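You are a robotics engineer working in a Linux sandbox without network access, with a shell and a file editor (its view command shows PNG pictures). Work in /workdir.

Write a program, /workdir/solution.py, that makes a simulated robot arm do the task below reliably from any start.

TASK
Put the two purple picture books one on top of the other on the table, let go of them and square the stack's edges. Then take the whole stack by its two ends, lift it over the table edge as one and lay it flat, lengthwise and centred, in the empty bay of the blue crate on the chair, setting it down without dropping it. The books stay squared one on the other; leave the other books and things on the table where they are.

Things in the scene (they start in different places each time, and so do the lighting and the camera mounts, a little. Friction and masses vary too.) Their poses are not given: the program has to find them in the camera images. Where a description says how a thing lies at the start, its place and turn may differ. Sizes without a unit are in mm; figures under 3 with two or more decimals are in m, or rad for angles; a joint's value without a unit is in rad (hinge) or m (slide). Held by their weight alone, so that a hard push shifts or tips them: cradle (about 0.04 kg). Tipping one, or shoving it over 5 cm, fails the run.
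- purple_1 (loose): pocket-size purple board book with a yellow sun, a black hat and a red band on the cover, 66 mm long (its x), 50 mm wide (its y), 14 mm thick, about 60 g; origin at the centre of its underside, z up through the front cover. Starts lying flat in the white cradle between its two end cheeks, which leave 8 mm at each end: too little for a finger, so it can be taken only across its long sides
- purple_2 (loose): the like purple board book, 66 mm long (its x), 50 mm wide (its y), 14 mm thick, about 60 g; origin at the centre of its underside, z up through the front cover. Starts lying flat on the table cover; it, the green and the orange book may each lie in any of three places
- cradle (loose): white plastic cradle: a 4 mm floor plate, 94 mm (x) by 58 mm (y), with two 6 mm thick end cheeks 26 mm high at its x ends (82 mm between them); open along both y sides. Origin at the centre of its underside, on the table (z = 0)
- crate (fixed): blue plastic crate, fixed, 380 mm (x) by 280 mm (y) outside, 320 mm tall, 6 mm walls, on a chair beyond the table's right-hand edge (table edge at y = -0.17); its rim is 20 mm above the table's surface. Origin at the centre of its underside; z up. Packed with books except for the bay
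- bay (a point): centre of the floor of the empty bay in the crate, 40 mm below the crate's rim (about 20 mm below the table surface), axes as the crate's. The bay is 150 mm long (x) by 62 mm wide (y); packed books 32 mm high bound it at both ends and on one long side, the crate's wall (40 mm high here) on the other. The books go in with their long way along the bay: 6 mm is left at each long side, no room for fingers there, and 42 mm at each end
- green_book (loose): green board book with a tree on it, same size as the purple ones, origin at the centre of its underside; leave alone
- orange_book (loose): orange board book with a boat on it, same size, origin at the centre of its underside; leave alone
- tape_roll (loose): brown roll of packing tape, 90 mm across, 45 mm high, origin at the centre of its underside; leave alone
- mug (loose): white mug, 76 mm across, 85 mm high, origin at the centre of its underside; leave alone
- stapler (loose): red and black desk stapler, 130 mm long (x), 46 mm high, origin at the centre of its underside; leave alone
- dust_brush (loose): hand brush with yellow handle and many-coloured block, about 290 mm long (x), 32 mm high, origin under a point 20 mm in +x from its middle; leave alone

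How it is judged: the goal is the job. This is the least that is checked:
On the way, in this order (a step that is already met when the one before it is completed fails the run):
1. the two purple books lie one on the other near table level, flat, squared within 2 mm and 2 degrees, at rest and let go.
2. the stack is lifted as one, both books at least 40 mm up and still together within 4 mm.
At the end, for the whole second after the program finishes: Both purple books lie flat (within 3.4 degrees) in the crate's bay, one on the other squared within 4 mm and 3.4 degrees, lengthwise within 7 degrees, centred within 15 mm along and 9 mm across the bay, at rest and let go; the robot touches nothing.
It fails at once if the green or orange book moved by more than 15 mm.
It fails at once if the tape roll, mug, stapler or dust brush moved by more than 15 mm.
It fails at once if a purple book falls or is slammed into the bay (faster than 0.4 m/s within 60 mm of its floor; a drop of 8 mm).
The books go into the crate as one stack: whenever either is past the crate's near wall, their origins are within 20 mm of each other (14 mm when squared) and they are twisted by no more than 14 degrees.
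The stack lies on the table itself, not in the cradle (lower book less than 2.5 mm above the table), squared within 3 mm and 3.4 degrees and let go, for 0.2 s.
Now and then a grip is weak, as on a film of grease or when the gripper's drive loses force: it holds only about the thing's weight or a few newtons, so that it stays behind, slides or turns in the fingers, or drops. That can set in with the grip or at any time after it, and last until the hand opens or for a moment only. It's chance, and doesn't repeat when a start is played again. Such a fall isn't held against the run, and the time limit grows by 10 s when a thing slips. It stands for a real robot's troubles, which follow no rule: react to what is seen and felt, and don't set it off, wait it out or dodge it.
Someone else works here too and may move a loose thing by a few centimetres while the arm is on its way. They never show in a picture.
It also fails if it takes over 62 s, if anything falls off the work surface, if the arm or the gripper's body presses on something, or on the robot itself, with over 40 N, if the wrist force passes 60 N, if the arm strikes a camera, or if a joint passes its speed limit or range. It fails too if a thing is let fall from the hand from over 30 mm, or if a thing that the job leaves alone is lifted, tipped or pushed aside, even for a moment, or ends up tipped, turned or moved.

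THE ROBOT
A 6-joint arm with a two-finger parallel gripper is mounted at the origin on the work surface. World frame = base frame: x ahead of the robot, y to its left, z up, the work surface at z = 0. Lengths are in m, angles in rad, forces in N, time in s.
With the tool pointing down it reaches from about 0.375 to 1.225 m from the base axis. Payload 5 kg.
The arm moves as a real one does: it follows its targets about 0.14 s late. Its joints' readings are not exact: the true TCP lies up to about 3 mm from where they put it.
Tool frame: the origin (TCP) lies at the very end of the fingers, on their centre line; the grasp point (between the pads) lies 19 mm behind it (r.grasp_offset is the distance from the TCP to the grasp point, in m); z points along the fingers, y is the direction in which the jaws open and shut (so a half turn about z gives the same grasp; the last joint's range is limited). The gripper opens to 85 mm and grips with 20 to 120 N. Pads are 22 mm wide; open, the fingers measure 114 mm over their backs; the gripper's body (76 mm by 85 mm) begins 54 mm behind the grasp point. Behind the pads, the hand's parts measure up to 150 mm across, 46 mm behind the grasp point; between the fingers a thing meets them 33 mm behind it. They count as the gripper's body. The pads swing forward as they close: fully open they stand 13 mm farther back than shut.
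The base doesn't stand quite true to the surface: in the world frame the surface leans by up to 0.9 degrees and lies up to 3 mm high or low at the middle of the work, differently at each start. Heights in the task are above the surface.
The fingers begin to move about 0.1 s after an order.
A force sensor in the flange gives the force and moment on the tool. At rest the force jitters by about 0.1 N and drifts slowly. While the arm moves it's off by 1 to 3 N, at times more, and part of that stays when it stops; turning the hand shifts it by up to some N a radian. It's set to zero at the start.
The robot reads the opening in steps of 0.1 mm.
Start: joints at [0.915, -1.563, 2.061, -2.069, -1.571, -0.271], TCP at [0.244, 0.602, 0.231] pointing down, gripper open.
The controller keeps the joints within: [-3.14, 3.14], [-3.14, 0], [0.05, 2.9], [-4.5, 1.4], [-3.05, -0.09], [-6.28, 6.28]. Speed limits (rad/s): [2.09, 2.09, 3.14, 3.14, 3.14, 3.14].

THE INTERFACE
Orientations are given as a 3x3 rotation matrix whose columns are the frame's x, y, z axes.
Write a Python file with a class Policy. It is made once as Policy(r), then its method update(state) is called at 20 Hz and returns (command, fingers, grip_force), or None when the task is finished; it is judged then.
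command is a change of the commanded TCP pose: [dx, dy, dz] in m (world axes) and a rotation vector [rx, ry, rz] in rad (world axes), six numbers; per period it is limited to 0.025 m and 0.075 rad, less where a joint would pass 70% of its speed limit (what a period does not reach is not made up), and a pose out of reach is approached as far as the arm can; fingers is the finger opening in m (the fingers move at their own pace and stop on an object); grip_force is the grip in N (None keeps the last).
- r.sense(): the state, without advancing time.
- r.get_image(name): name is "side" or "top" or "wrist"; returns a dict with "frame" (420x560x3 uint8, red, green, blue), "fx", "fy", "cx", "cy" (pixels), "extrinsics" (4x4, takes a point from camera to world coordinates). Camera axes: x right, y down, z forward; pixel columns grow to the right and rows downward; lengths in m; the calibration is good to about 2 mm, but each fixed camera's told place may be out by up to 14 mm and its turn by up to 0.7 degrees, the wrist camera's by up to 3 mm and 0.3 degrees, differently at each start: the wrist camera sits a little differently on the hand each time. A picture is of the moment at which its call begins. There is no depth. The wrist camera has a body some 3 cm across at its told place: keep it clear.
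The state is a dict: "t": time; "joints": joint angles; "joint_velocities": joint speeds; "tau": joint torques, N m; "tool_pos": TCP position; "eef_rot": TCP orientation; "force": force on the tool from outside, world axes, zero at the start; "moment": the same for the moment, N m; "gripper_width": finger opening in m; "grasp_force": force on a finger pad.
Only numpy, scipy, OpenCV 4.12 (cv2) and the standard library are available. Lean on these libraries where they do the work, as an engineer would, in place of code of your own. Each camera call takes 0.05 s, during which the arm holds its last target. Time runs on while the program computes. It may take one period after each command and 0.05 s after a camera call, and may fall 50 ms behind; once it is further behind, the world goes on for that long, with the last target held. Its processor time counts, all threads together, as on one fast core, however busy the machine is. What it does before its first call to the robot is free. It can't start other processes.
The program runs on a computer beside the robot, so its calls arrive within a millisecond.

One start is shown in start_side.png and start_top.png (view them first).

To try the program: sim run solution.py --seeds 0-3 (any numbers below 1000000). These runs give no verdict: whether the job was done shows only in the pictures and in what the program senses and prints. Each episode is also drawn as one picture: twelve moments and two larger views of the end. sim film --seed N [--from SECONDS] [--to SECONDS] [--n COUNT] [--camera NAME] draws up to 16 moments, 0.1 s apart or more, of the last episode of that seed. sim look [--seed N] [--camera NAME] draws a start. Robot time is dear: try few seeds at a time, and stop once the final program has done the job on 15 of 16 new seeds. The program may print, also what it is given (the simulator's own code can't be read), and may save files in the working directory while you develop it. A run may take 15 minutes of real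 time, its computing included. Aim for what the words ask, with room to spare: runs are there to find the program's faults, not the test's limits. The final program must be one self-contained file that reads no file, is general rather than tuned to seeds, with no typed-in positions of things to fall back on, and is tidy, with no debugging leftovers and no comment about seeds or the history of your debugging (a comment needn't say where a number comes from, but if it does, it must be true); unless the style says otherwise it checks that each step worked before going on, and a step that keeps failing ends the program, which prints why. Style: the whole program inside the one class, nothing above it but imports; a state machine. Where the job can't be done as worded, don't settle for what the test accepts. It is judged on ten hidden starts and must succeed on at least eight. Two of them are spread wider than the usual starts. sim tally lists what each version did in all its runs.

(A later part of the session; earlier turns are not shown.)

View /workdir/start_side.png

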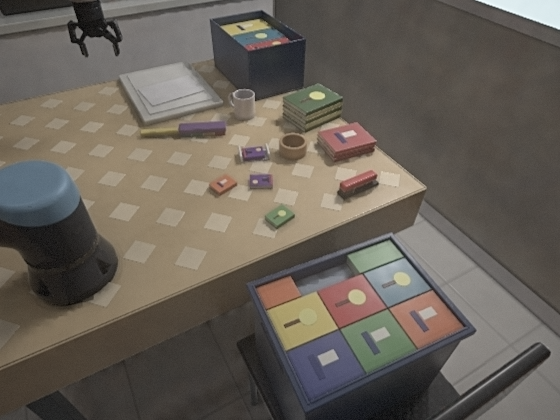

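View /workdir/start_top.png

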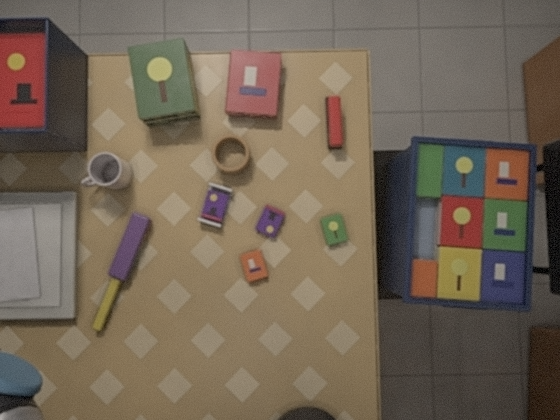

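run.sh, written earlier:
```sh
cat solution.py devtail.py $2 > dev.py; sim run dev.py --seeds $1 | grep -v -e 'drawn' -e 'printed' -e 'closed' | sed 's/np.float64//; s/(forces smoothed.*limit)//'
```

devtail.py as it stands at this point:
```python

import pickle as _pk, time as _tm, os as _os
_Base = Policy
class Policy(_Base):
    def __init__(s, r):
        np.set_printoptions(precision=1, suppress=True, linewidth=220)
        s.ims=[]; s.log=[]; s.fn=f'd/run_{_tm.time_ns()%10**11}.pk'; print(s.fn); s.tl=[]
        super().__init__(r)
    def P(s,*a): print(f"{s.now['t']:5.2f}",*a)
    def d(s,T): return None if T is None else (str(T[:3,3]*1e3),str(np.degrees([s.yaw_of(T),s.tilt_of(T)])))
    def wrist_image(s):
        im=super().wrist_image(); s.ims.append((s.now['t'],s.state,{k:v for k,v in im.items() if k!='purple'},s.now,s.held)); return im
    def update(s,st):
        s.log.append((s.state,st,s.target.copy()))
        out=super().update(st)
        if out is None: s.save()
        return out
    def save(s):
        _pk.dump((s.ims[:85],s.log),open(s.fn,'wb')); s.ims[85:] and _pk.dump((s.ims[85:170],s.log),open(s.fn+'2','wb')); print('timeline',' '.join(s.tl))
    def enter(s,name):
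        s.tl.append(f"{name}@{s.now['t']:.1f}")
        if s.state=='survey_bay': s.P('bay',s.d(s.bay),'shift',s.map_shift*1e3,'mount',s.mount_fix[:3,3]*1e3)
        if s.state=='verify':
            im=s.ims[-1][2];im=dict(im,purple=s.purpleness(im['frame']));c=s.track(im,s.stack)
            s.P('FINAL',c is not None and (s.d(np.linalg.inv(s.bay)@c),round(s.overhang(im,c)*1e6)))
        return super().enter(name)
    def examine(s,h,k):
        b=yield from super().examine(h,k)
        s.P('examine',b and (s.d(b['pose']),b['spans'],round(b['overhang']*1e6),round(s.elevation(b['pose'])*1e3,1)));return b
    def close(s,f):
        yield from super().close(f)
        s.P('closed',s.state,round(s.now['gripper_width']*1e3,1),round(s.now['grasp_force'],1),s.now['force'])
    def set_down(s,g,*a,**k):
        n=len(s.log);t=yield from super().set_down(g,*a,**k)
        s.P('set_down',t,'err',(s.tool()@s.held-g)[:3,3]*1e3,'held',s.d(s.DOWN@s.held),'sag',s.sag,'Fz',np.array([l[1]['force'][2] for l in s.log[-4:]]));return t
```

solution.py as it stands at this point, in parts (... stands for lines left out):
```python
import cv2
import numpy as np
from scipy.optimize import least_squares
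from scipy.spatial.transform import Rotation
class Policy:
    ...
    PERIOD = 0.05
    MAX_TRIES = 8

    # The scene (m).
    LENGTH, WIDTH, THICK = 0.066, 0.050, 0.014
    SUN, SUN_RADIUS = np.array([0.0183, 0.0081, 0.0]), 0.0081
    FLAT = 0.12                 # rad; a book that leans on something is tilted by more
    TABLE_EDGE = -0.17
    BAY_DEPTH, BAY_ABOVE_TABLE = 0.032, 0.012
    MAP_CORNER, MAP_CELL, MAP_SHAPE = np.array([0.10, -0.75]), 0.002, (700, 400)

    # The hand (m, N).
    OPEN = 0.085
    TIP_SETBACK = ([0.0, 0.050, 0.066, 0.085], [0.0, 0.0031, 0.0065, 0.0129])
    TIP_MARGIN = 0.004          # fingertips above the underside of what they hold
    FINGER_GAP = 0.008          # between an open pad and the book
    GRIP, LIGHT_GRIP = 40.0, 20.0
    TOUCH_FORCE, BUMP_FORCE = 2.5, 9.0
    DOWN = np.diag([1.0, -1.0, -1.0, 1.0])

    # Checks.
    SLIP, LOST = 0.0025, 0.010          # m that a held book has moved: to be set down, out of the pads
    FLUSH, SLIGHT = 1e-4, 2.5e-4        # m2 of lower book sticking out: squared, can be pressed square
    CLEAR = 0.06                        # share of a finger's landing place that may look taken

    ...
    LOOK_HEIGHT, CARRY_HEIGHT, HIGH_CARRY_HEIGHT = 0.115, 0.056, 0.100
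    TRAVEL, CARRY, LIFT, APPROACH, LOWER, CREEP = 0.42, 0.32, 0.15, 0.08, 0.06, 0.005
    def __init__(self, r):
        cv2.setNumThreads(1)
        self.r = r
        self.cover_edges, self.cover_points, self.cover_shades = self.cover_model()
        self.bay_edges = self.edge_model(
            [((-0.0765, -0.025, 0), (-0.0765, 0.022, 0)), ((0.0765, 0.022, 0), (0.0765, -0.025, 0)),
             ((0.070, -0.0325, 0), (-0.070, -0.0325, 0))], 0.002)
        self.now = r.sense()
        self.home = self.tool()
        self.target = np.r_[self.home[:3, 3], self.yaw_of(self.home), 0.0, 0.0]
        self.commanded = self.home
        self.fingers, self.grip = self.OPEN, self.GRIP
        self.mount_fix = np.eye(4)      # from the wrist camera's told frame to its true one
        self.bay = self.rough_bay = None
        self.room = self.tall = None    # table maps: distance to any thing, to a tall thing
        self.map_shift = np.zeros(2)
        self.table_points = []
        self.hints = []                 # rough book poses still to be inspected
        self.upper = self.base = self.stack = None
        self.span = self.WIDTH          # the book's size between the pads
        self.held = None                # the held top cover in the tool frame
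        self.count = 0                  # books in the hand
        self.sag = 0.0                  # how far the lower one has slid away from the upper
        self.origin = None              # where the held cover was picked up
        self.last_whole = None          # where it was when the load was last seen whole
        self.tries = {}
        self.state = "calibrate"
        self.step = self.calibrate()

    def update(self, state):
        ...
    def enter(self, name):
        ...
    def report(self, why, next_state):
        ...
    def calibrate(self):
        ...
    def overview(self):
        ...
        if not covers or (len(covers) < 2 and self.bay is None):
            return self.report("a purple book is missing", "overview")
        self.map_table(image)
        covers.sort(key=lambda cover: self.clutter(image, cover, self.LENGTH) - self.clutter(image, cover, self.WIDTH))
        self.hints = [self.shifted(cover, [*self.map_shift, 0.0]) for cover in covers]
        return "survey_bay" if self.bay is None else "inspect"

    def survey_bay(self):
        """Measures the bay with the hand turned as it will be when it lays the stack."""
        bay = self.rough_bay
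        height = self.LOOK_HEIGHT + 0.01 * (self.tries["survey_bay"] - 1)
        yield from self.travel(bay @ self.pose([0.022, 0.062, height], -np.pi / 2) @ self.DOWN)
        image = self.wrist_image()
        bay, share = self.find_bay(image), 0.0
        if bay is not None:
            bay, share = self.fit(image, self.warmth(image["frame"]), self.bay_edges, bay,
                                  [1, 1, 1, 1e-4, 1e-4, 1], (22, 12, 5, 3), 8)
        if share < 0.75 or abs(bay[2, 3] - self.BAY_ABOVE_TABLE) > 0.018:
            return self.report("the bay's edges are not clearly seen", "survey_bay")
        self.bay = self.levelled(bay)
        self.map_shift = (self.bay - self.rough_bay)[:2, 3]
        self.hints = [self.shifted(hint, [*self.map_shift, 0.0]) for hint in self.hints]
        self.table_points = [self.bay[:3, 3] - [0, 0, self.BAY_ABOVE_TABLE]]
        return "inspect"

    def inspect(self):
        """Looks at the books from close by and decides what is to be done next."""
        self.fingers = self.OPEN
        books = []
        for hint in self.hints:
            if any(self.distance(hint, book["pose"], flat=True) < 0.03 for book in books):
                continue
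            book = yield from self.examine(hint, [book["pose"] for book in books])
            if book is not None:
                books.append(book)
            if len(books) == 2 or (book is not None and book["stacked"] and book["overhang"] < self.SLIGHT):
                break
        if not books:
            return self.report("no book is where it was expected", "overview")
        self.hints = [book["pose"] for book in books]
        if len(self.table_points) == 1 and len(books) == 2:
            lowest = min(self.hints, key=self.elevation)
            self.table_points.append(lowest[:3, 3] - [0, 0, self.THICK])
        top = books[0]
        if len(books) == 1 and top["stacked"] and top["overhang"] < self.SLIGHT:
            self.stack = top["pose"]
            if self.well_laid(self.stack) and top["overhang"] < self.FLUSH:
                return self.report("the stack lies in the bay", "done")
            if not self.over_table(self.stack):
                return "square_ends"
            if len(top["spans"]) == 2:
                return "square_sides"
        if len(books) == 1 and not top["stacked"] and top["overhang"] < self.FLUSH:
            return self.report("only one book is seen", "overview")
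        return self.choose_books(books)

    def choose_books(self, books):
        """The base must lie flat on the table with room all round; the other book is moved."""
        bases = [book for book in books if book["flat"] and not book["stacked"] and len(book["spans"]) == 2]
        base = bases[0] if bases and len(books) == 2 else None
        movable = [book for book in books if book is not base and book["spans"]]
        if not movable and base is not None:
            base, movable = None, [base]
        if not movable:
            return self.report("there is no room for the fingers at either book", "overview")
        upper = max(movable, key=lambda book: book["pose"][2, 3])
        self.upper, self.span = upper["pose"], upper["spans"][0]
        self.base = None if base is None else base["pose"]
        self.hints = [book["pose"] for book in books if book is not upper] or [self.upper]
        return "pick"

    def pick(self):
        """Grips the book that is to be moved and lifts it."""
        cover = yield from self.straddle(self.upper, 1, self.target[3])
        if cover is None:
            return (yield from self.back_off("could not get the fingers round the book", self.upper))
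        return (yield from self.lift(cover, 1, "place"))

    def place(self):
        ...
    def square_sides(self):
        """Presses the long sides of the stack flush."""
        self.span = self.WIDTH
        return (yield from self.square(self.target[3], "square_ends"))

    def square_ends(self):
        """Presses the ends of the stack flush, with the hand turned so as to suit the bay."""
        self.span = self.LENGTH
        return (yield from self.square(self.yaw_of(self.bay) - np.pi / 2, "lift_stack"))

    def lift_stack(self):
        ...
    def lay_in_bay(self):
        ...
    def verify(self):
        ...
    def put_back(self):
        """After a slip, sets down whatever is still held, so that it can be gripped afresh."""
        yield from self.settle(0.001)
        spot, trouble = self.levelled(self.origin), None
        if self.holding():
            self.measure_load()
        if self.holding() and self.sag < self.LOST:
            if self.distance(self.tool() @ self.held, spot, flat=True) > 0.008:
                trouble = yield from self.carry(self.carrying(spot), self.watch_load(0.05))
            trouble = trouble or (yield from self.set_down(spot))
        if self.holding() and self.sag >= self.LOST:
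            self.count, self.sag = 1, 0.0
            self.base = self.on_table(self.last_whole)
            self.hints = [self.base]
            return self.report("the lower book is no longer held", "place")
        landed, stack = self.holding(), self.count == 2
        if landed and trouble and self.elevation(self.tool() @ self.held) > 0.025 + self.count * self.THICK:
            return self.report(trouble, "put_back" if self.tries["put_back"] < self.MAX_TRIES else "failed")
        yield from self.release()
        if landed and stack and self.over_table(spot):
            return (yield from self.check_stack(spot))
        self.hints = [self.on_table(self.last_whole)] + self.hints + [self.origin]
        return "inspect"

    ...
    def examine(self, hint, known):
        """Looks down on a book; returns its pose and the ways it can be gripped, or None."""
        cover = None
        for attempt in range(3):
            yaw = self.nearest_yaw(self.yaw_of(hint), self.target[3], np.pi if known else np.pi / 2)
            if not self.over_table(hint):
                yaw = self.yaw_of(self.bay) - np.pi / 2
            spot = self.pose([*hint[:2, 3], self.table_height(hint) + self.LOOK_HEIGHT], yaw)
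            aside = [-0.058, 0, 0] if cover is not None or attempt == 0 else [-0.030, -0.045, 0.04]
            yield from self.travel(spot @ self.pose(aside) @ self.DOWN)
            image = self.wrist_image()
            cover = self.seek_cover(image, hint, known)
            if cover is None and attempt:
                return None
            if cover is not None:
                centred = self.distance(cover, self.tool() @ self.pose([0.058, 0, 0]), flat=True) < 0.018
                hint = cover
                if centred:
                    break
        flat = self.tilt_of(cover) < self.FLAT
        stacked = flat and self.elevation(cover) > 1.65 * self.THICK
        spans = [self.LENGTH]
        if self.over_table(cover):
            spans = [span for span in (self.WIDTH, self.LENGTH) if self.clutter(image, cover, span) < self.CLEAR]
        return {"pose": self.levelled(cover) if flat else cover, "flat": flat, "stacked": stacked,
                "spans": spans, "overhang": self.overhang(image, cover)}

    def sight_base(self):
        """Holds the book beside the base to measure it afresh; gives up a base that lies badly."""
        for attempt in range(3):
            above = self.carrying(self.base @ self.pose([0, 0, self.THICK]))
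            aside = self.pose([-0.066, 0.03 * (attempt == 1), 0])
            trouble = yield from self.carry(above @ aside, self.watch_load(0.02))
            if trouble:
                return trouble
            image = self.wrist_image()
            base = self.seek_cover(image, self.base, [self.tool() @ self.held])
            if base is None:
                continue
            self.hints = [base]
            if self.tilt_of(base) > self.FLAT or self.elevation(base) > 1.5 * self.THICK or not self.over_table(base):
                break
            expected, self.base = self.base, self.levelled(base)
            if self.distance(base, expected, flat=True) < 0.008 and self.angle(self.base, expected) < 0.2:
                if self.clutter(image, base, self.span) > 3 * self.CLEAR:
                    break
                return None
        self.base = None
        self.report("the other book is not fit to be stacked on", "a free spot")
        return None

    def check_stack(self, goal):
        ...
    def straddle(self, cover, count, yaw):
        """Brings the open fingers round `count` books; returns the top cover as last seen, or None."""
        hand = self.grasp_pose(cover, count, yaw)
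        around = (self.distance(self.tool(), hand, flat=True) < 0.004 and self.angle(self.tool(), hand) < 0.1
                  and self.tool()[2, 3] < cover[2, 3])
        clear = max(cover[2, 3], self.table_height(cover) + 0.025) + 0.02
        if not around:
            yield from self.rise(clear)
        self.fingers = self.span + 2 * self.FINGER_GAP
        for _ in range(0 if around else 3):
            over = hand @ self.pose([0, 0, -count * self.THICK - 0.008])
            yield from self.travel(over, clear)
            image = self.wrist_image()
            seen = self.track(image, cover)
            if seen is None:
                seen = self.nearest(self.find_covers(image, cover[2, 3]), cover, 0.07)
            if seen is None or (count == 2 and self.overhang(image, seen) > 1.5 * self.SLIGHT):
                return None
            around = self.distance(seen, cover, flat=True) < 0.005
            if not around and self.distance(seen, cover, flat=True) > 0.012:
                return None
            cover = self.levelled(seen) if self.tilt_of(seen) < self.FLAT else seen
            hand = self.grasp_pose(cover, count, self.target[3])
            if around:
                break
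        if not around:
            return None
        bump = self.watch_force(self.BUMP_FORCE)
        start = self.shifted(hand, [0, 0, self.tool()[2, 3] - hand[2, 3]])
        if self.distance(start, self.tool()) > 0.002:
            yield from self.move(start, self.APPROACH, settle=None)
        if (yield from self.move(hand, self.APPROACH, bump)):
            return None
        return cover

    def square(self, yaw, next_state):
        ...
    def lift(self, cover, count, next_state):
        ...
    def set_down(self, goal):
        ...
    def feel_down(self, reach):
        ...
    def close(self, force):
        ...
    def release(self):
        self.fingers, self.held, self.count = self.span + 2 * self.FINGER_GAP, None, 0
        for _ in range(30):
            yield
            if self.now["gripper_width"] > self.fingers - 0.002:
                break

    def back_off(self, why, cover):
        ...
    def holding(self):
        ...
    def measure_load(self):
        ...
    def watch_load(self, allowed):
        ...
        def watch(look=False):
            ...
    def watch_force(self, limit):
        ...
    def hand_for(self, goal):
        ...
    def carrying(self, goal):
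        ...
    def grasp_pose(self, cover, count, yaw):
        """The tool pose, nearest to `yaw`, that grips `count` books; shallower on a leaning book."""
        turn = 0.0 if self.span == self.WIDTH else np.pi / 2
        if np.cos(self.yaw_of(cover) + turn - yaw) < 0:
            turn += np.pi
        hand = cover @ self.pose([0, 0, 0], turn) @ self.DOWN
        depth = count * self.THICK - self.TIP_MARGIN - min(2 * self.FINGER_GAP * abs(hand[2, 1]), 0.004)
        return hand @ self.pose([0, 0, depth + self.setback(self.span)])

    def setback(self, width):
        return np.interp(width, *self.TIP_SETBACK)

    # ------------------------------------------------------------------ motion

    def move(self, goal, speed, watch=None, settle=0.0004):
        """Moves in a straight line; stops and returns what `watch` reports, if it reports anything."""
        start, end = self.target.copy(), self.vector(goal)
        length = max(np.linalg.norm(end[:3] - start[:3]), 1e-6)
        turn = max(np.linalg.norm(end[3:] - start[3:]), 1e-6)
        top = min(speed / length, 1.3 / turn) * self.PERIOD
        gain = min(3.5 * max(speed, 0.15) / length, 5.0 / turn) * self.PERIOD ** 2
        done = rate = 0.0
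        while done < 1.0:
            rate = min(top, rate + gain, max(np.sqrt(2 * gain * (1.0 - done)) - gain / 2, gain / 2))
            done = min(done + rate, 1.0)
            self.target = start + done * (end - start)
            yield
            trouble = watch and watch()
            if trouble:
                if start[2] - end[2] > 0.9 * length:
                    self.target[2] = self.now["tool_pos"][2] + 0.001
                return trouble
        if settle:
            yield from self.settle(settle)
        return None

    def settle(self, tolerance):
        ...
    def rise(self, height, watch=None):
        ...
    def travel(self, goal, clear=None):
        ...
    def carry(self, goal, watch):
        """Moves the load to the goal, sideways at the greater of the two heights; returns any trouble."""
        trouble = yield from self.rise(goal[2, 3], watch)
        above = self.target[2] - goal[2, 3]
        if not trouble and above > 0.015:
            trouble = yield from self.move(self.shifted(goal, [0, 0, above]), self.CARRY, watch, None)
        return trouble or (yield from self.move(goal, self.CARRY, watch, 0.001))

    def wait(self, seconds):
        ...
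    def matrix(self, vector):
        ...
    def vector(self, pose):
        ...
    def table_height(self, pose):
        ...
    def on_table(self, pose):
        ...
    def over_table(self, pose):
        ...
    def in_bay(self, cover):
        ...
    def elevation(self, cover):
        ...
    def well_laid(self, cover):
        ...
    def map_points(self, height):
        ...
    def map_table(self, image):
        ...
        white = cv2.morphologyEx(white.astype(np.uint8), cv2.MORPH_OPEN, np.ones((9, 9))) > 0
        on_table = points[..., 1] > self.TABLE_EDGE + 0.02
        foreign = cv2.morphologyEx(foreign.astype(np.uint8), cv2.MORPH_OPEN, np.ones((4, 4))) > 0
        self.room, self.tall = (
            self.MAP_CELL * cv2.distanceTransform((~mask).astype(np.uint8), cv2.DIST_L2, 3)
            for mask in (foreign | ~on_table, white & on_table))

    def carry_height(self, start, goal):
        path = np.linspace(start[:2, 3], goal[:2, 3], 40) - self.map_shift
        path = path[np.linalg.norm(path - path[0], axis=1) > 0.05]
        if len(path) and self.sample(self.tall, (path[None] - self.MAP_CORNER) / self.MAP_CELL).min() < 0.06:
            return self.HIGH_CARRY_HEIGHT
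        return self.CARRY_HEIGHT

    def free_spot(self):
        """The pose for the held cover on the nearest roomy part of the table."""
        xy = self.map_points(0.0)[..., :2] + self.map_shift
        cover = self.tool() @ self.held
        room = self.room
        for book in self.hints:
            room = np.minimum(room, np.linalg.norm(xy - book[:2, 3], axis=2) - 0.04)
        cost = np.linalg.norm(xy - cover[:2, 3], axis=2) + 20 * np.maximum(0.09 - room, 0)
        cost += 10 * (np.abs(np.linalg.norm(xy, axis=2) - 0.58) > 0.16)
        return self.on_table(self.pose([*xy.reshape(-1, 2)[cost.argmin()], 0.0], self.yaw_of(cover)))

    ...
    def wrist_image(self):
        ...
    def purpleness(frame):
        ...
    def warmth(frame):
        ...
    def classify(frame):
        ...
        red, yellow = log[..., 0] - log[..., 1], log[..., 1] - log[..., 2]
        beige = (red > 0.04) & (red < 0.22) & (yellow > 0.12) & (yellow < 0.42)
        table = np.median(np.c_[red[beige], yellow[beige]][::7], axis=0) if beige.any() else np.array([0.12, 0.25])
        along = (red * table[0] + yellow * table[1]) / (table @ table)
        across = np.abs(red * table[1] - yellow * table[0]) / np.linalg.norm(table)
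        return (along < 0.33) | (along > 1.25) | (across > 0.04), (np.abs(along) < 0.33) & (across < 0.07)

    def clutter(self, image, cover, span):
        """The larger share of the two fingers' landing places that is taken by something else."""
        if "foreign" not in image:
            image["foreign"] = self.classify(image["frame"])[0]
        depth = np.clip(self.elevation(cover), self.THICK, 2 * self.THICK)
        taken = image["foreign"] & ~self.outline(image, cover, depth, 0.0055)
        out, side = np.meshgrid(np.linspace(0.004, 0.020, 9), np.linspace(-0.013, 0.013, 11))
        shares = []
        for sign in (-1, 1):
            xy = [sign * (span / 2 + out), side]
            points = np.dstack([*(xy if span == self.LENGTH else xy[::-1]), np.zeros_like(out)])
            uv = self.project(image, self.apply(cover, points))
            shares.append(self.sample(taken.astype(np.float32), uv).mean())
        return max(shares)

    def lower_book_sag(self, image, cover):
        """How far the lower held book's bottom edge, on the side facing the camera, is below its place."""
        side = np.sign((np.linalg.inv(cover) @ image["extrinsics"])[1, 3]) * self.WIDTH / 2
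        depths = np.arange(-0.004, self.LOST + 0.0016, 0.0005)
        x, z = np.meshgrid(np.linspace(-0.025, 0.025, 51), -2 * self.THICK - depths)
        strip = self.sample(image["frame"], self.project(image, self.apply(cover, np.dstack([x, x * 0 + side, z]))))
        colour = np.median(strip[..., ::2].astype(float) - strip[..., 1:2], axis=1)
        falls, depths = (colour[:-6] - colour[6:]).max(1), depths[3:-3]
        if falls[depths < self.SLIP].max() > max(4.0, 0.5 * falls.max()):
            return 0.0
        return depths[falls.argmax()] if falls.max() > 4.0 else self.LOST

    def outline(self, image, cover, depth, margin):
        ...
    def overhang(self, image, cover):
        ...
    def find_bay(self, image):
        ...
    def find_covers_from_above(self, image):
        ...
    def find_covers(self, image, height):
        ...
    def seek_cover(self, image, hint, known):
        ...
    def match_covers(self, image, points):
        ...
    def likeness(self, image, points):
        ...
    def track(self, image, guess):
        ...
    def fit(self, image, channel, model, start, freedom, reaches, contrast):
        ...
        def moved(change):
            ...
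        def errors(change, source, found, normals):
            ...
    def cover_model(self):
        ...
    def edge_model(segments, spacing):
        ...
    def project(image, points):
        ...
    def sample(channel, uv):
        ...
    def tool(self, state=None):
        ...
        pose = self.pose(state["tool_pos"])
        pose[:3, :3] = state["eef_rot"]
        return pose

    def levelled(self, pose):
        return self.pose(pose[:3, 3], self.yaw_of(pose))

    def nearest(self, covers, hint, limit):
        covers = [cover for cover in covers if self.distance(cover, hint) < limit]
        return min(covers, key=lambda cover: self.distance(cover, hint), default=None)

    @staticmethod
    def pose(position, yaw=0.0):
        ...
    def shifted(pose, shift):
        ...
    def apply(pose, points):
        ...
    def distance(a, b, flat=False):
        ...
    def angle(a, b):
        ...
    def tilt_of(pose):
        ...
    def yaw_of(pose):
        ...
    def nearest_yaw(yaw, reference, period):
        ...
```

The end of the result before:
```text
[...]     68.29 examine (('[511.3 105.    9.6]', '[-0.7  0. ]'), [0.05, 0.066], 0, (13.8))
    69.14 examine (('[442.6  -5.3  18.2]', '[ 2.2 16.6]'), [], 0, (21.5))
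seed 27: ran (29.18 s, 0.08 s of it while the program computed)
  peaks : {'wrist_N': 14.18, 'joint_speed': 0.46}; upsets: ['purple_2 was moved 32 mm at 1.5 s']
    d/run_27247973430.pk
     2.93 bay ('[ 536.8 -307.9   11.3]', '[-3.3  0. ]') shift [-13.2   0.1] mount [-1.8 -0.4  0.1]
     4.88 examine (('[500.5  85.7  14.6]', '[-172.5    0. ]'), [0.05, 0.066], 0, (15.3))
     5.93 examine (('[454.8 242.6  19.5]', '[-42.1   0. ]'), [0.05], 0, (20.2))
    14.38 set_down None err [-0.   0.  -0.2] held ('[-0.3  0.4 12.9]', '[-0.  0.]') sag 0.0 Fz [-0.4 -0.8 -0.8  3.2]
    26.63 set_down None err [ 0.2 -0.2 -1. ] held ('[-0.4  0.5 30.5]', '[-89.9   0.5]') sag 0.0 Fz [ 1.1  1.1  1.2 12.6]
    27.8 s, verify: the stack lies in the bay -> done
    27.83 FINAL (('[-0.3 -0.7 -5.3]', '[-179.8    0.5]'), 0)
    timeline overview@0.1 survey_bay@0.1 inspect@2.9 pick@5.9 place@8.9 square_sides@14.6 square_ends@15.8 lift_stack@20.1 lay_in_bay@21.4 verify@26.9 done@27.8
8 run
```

```bash
cd /workdir; sim film --seed 26 --from 21 --to 29 --n 16 --camera wrist; python3 - <<'E'
import pickle,numpy as np,cv2
from solution import Policy
ims,log=pickle.load(open('d/run_16742438678.pk','rb'))
class R:
    def sense(s): return log[0][1]
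p=Policy(R());o=[]
for t,st,im,now,h in ims[:2]:
    b=p.find_bay(im);f=im['frame'][...,::-1].copy();print(b)
    if b is not None:
        for q in p.project(im,p.apply(b,p.bay_edges[0])): cv2.circle(f,q.round().astype(int).tolist(),1,(0,255,0),-1)
        b,sh=p.fit(im,p.warmth(im['frame']),p.bay_edges,b,[1, 1, 1, 1e-4, 1e-4, 1], (22, 12, 5, 3), 8);print(b[:3,3],p.yaw_of(b),sh)
        for q in p.project(im,p.apply(b,p.bay_edges[0])): cv2.circle(f,q.round().astype(int).tolist(),1,(255,0,0),-1)
    o.append(f)
cv2.imwrite('m.png',np.hstack(o))
E
```

View /workdir/m.png

```bash
cd /workdir; ls -t pics | head -3; cp pics/$(ls -t pics | head -1) m2.png
```

View /workdir/m2.png

```text
picture: /workdir/pics/part_2_26.png
None
[[ 1.    -0.     0.     0.494]
 [ 0.     1.     0.    -0.296]
 [ 0.     0.     1.     0.012]
 [ 0.     0.     0.     1.   ]]
[ 0.49333322 -0.29708872  0.00824213] 0.013464083251943393 0.9745762711864406
```

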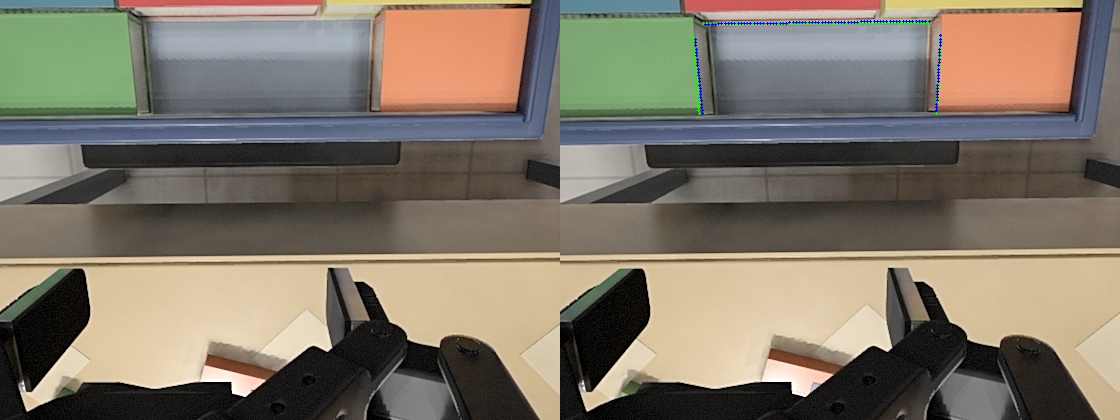

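```text
part_2_26.png
film_26_27.png
film_26_26.png
```

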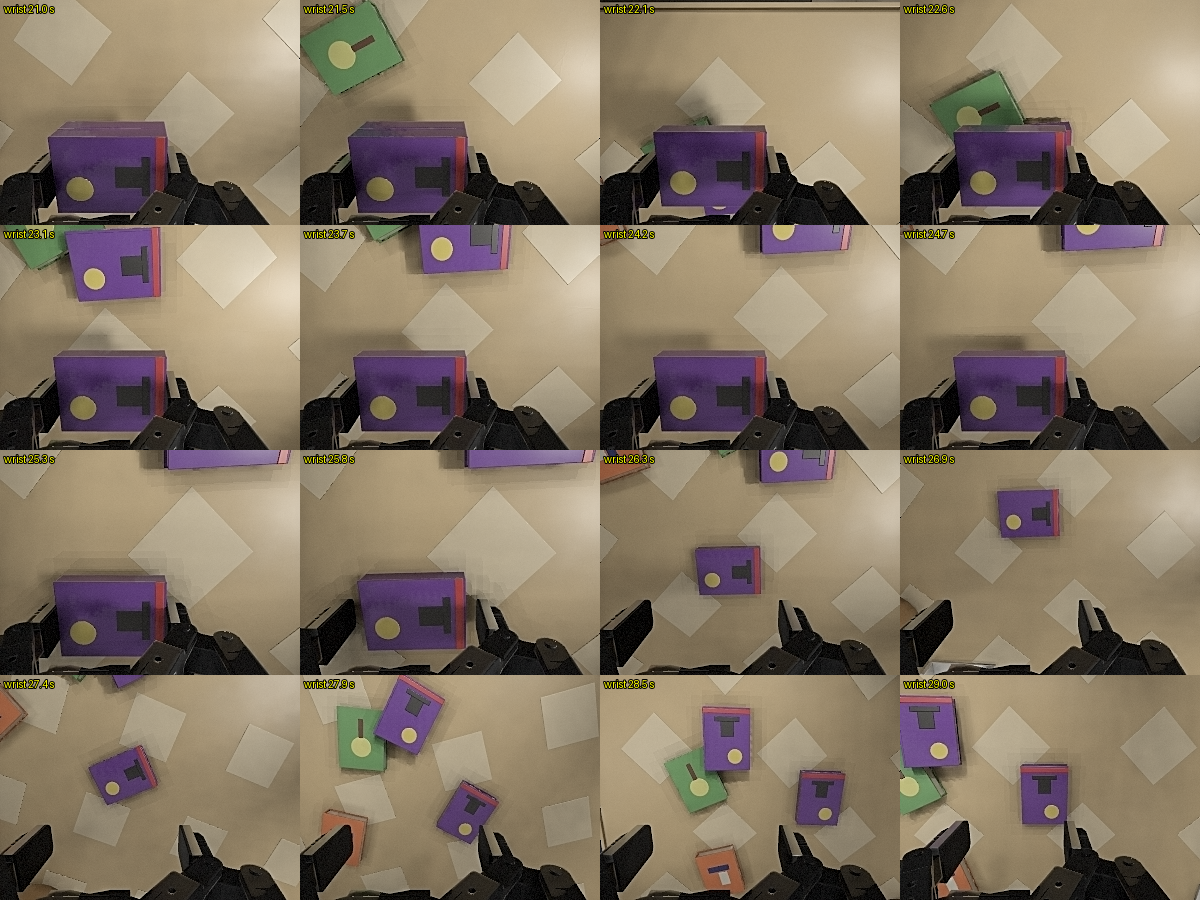

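```bash
cd /workdir; cat > ed.py <<'E'
s=open('/workdir/solution.py').read()
def rep(a,b,n=1):
    global s
    assert s.count(a)==n,(a,s.count(a));s=s.replace(a,b)
def between(a,b,new):
    global s
    i=s.index(a);j=s.index(b,i);s=s[:i]+new+s[j:]
def save(): open('/workdir/solution.py','w').write(s)
E
python3 - <<'E'
from ed import *
between("    def survey_bay(self):","    def pick(self):",'''    def survey_bay(self):
        """Measures the bay from over the packed books, so that their side is hidden behind their edge."""
        height = self.LOOK_HEIGHT + 0.01 * (self.tries["survey_bay"] - 1)
        yield from self.travel(self.rough_bay @ self.pose([0.022, 0.006, height], -np.pi / 2) @ self.DOWN)
        image = self.wrist_image()
        bay, share = self.find_bay(image), 0.0
        if bay is not None:
            bay, share = self.fit(image, self.warmth(image["frame"]), self.bay_edges, bay,
                                  [1, 1, 1, 1e-4, 1e-4, 1], (22, 12, 5, 3), 8)
        if share < 0.8 or abs(bay[2, 3] - self.BAY_ABOVE_TABLE) > 0.018:
            return self.report("the bay's edges are not clearly seen", "survey_bay")
        self.map_shift = self.map_shift + (bay - self.rough_bay)[:2, 3]
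        self.rough_bay = self.levelled(bay)
        if (np.linalg.inv(bay) @ image["extrinsics"])[1, 3] > -0.036:
            return self.report("the camera is not far enough out", "survey_bay")
        self.bay = self.rough_bay
        self.hints = [self.shifted(hint, [*self.map_shift, 0.0]) for hint in self.hints]
        self.table_points = [self.bay[:3, 3] - [0, 0, self.BAY_ABOVE_TABLE]]
        return "inspect"

    def inspect(self):
        """Looks at the books from close by and decides what is to be done next."""
        self.fingers = self.OPEN
        books = []
        for hint in self.hints:
            if any(self.distance(hint, book["pose"], flat=True) < 0.03 for book in books):
                continue
            book = yield from self.examine(hint, [book["pose"] for book in books])
            if book is not None:
                books.append(book)
            if len(books) == 2 or (book is not None and book["stacked"] and book["overhang"] < self.SLIGHT
                                   and (book["roomy"] or not self.over_table(book["pose"]))):
                break
        if not books:
            return self.report("no book is where it was expected", "overview")
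        self.hints = [book["pose"] for book in books]
        if len(self.table_points) == 1 and len(books) == 2:
            loose, cradled = (book["pose"][:3, 3] for book in sorted(books, key=lambda book: book["end_clutter"]))
            self.table_points += [loose - [0, 0, self.THICK], cradled - [0, 0, self.THICK + self.CRADLE_FLOOR]]
        if len(books) == 1:
            top = books[0]
            if top["stacked"] and top["overhang"] < self.SLIGHT:
                self.stack = top["pose"]
                if self.well_laid(self.stack) and top["overhang"] < self.FLUSH:
                    return self.report("the stack lies in the bay", "done")
                if not self.over_table(self.stack):
                    return "square_ends"
                if top["roomy"]:
                    return "square_sides"
            elif top["overhang"] < self.FLUSH:
                return self.report("only one book is seen", "overview")
        return self.choose_books(books)

    def choose_books(self, books):
        """The base must lie flat on the table with room all round; the other book is moved."""
        bases = [book for book in books if book["flat"] and book["roomy"] and not book["stacked"]]
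        base = bases[0] if bases and len(books) == 2 else None
        movable = [book for book in books if book is not base and book["grip"]]
        if not movable:
            return self.report("there is no room for the fingers", "inspect")
        upper = max(movable, key=lambda book: book["pose"][2, 3])
        self.upper, (self.span, self.off_centre, self.gap) = upper["pose"], upper["grip"]
        self.base = None if base is None else base["pose"]
        self.hints = [book["pose"] for book in books if book is not upper] or [self.upper]
        return "pick"

''')
rep('''        self.span = self.WIDTH
        return (yield from self.square(''','''        self.span, self.off_centre, self.gap = self.WIDTH, 0.0, self.FINGER_GAP
        return (yield from self.square(''')
rep('''        self.span = self.LENGTH
        return (yield from self.square(''','''        self.span, self.off_centre, self.gap = self.LENGTH, 0.0, self.FINGER_GAP
        return (yield from self.square(''')
rep('''between the pads
        self.held = None''','''between the pads
        self.off_centre = 0.0           # the pads' place along the gripped sides
        self.gap = self.FINGER_GAP
        self.held = None''')
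rep("self.span + 2 * self.FINGER_GAP","self.span + 2 * self.gap",2)
rep("    TABLE_EDGE = -0.17\n","    TABLE_EDGE, CRADLE_FLOOR = -0.17, 0.004\n")
rep("    DOWN = np.diag","    NEAREST_REACH = 0.375\n    DOWN = np.diag")
rep("spot, trouble = self.levelled(self.origin), None","spot, trouble = self.snapped(self.origin), None")
rep("cover = self.levelled(seen) if self.tilt_of(seen) < self.FLAT else seen","cover = self.snapped(seen)")
rep('''    def nearest(self''','''    def snapped(self, cover):
        """A cover's pose without the slight tilt that measuring gives to a flat book."""
        return self.levelled(cover) if self.tilt_of(cover) < self.FLAT else cover

    def nearest(self''')
between("        flat = self.tilt_of(cover) < self.FLAT","    def sight_base",'''        overhang, cover = self.overhang(image, cover), self.snapped(cover)
        flat = self.tilt_of(cover) < self.FLAT
        book = {"pose": cover, "flat": flat, "overhang": overhang, "roomy": False, "end_clutter": 1.0,
                "stacked": flat and len(self.table_points) > 1 and self.elevation(cover) > 1.65 * self.THICK,
                "grip": (self.LENGTH, 0.0, self.FINGER_GAP)}
        if self.over_table(cover):
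            book["end_clutter"] = self.clutter(image, cover, self.LENGTH)
            book["roomy"] = max(book["end_clutter"], self.clutter(image, cover, self.WIDTH)) < self.CLEAR
            raised = book["stacked"] or not flat
            book["grip"] = next((grip for grip in self.GRIPS
                                 if self.clutter(image, cover, *grip, raised) < self.CLEAR), None)
        return book

''')
rep('''    GRIP, LIGHT_GRIP''','''    # Ways to grip one book, best first: its size between the pads, how far off centre, the open gap.
    GRIPS = ((WIDTH, 0.0, FINGER_GAP), (LENGTH, 0.0, FINGER_GAP), (WIDTH, 0.0, 0.004), (LENGTH, 0.0, 0.004),
             (WIDTH, 0.011, 0.004), (WIDTH, -0.011, 0.004), (LENGTH, 0.013, 0.004), (LENGTH, -0.013, 0.004),
             (WIDTH, 0.021, 0.004), (WIDTH, -0.021, 0.004))
    GRIP, LIGHT_GRIP''')
between("    def clutter(self","    def lower_book_sag",'''    def clutter(self, image, cover, span, off_centre=0.0, gap=FINGER_GAP, raised=False):
        """The larger share of the two fingers' landing places that is taken by something else.

        Beside a `raised` book, places where the fingertips stay higher than a book is thick are free.
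        """
        if "foreign" not in image:
            image["foreign"] = self.classify(image["frame"])[0]
        depth = np.clip(self.elevation(cover), self.THICK, 2 * self.THICK)
        taken = (image["foreign"] & ~self.outline(image, cover, depth, 0.0055)).astype(np.float32)
        out, side = np.meshgrid(np.linspace(0.004, gap + 0.012, 9), off_centre + np.linspace(-0.013, 0.013, 11))
        shares = []
        for sign in (-1, 1):
            xy = [sign * (span / 2 + out), side]
            points = self.apply(cover, np.dstack([*(xy if span == self.LENGTH else xy[::-1]), np.zeros_like(out)]))
            counts = points[..., 1] > self.TABLE_EDGE + 0.008
            if raised:
                tips = points[..., 2] - self.THICK + self.TIP_MARGIN - self.table_height(cover)
                counts &= tips < self.THICK + 0.0015
            shares.append((self.sample(taken, self.project(image, points)) * counts).mean())
        return max(shares)

''')
between("        hand = cover @ self.pose([0, 0, 0], turn)","    def setback",'''        place = [self.off_centre, 0, 0] if self.span == self.WIDTH else [0, self.off_centre, 0]
        hand = cover @ self.pose(place, turn) @ self.DOWN
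        depth = count * self.THICK - self.TIP_MARGIN - min((self.gap + 0.004) * abs(hand[2, 1]), 0.004)
        return hand @ self.pose([0, 0, depth + self.setback(self.span)])

''')
rep('''        start = self.shifted(hand, [0, 0, self.tool()[2, 3] - hand[2, 3]])
        if self.distance(start, self.tool()) > 0.002:''','''        start = hand @ self.pose([0, 0, (np.linalg.inv(hand) @ self.tool())[2, 3]])
        if self.distance(start, self.tool()) > 0.001:''')
rep('''    def move(self, goal, speed, watch=None, settle=0.0004):
        """Moves in a straight line; stops and returns what `watch` reports, if it reports anything."""
        start, end = self.target.copy(), self.vector(goal)
        length = max(np.linalg.norm(end[:3] - start[:3]), 1e-6)
''','''    def move(self, goal, speed, watch=None, settle=0.0004, bend=(0.0, 0.0)):
        """Moves along a line whose middle is shifted by `bend`; stops at any trouble `watch` reports."""
        start, end = self.target.copy(), self.vector(goal)
        length = max(np.hypot(np.linalg.norm(end[:3] - start[:3]), 2.3 * np.linalg.norm(bend)), 1e-6)
''')
rep('''            self.target = start + done * (end - start)
''','''            self.target = start + done * (end - start)
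            self.target[:2] += 4 * done * (1 - done) * np.array(bend)
            self.target[:2] *= max(self.NEAREST_REACH / np.linalg.norm(self.target[:2]), 1.0)
''')
between("        above = self.target[2] - goal[2, 3]","    def wait(",'''        above = max(self.target[2] - goal[2, 3], 0.0)
        over, bend = self.shifted(goal, [0, 0, above * (above > 0.015)]), self.detour(self.tool(), goal)
        trouble = trouble or (yield from self.move(over, self.CARRY, watch, 0.001, bend))
        return trouble or (yield from self.move(goal, self.LIFT, watch, 0.001)) if above > 0.015 else trouble

''')
between("    def carry_height","    def free_spot",'''    def along_way(self, distances, start, goal, bend=(0.0, 0.0)):
        """A table map's values along a path, leaving out its first part."""
        done = np.linspace(0.0, 1.0, 40)[:, None]
        path = start[:2, 3] + done * (goal - start)[:2, 3] + 4 * done * (1 - done) * bend
        values = self.sample(distances, (path[None] - self.map_shift - self.MAP_CORNER) / self.MAP_CELL)[0]
        return np.where(np.linalg.norm(path - path[0], axis=1) > 0.05, values, 1.0)

    def carry_height(self, start, goal):
        return self.HIGH_CARRY_HEIGHT if self.along_way(self.tall, start, goal).min() < 0.06 else self.CARRY_HEIGHT

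    def detour(self, start, goal):
        """The bend that keeps a load most over bare table, without taking it near the mug."""
        way = (goal - start)[:2, 3]
        bends = [share * way[::-1] * [-1, 1] for share in np.linspace(-0.25, 0.25, 11)]
        bends = [bend for bend in bends if self.along_way(self.tall, start, goal, bend).min() > 0.08]

        def cost(bend):
            crowded = np.clip(1 - self.along_way(self.room, start, goal, bend) / 0.045, 0, 1)
            return crowded.mean() * np.linalg.norm(way) + 0.2 * np.linalg.norm(bend)

        return min([np.zeros(2)] + bends, key=cost) if np.linalg.norm(way) > 0.15 else np.zeros(2)

''')
save()
E
python3 - <<'E'
import ed
from ed import *
rep('''        return trouble or (yield from self.move(goal, self.LIFT, watch, 0.001)) if above > 0.015 else trouble
''','''        if above > 0.015:
            trouble = trouble or (yield from self.move(goal, self.LIFT, watch, 0.001))
        return trouble
''')
save()
t=open('devtail.py').read().replace("b['spans']","b['roomy'],b['stacked'],b['grip']")
t=t.replace("        out=super().update(st)\n","        out=super().update(st)\n        if st['t']>60 and not hasattr(s,'sv'): s.sv=1; s.save()\n")
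open('devtail.py','w').write(t)
E
cat > inj.py <<'E'

_Log = Policy
class Policy(_Log):
    """Dev only: lets go of the load once at a chosen place, to exercise recovery."""
    def update(s, st):
        out = super().update(st)
        if out is None: return None
        if not hasattr(s, 'inj') and s.held is not None and s.state == STATE and s.when(st):
            s.inj = 3; s.P('INJECT', st['tool_pos']*1e3)
        if getattr(s, 'inj', 0) > 0:
            s.inj -= 1; return out[0], s.span + 0.006, out[2]
        return out
E
rm d/run_*; sh run.sh 24-26
```

```text
seed 24: ran (29.57 s, 0.12 s of it while the program computed)
  peaks : {'wrist_N': 12.39, 'joint_speed': 0.51}; upsets: ['purple_2 was moved 35 mm at 1.6 s']
    d/run_54959080120.pk
    2.9 s, survey_bay: the camera is not far enough out -> survey_bay
     2.92 bay None shift [  9.1 -23.6] mount [2.2 1.4 0.8]
     3.42 bay ('[ 492.9 -303.8    7.8]', '[0.8 0. ]') shift [  8.9 -23.8] mount [2.2 1.4 0.8]
     5.57 examine (('[516.4  83.6  13.4]', '[-92.8   0. ]'), np.True_, False, (0.05, 0.0, 0.008), 0, (17.6))
     7.17 examine (('[404.3 212.8  17.1]', '[-10.2   0. ]'), np.False_, False, (0.05, 0.0, 0.008), 0, (21.3))
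    14.77 set_down None err [-0.  -0.   0.5] held ('[-0.   0.4 13.2]', '[0.1 0.3]') sag 0.0 Fz [-0.3 -0.4  0.2  3. ]
    26.92 set_down None err [0.  0.1 0. ] held ('[ 0.   0.5 30.4]', '[-89.9   0.4]') sag 0.0 Fz [-0.5 -0.5 -0.5  6.1]
    28.2 s, verify: the stack lies in the bay -> done
    28.17 FINAL (('[-0.5 -0.8 -4.2]', '[-180.     1.7]'), 0)
    timeline overview@0.1 survey_bay@0.1 survey_bay@2.9 inspect@3.4 pick@7.2 place@10.2 square_sides@15.0 square_ends@16.2 lift_stack@20.6 lay_in_bay@21.9 verify@27.2 done@28.2
seed 25: ran (39.12 s, 0.12 s of it while the program computed)
  peaks : {'wrist_N': 10.4, 'joint_speed': 0.53}
    d/run_55024057015.pk
     3.01 bay ('[ 481.7 -324.6   14.9]', '[-2.4  0. ]') shift [ 5.7 -4.6] mount [ 1.8 -2.3  1.2]
     4.66 examine (('[694.1 104.4   9.8]', '[-138.    0.]'), np.True_, False, (0.05, 0.0, 0.008), 0, (6.9))
     5.81 examine (('[448.  193.9  17.4]', '[-9.9  0. ]'), np.False_, False, (0.05, 0.0, 0.008), 0, (14.5))
    14.01 set_down None err [ 0.1 -0.   0.6] held ('[ 0.1  0.5 13.3]', '[0.1 1.2]') sag 0.0 Fz [0.2 0.7 2.1 4. ]
    20.7 s, lift_stack: slipping -> put_back
    21.16 set_down None err [ 0.  -0.3  0.9] held ('[-0.1  0.4 18.2]', '[-89.8   0.5]') sag 0.0 Fz [ 0.1 -0.1  1.6  4.1]
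    36.51 set_down None err [-0.  -0.  -0.4] held ('[-0.3  0.6 30.3]', '[-90.    1.3]') sag 0.0 Fz [-0.9 -0.8 -0.7  3.6]
    37.7 s, verify: the stack lies in the bay -> done
    37.71 FINAL (('[-0.1 -0.5 -4.7]', '[-179.7    1.5]'), 0)
    timeline overview@0.1 survey_bay@0.1 inspect@3.0 pick@5.8 place@8.8 square_sides@14.3 square_ends@15.5 lift_stack@19.8 put_back@20.7 square_sides@21.4 square_ends@25.2 lift_stack@29.6 lay_in_bay@30.9 verify@36.8 done@37.7
seed 26: ran (29.09 s, 0.09 s of it while the program computed)
  peaks : {'wrist_N': 8.71, 'joint_speed': 0.52}
    d/run_54959107131.pk
     2.99 bay ('[ 500.3 -314.1   11.7]', '[5.2 0. ]') shift [ 18.3 -14.1] mount [ 0.7 -3.1  1.4]
     4.84 examine (('[403.1 212.7   8.6]', '[-5.5  0. ]'), np.True_, False, (0.05, 0.0, 0.008), 0, (9.0))
     6.49 examine (('[620.1 339.7  12.5]', '[-5.6  0. ]'), np.False_, False, (0.05, 0.0, 0.008), 0, (12.9))
    13.84 set_down None err [ 0.1 -0.   1.1] held ('[-0.   0.2 13. ]', '[-0.   1.1]') sag 0.0 Fz [-0.3 -0.2 -0.6  6.4]
    26.54 set_down None err [-0.1 -0.  -0.4] held ('[-0.   0.1 31. ]', '[89.9  0.4]') sag 0.0 Fz [-0.5 -0.4 -0.2  3.9]
    27.7 s, verify: the stack lies in the bay -> done
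    27.74 FINAL (('[-0.1 -0.1 -5.1]', '[-0.   0.3]'), 0)
    timeline overview@0.1 survey_bay@0.1 inspect@3.0 pick@6.5 place@9.4 square_sides@14.1 square_ends@15.3 lift_stack@19.6 lay_in_bay@20.9 verify@26.8 done@27.7
3 run
```

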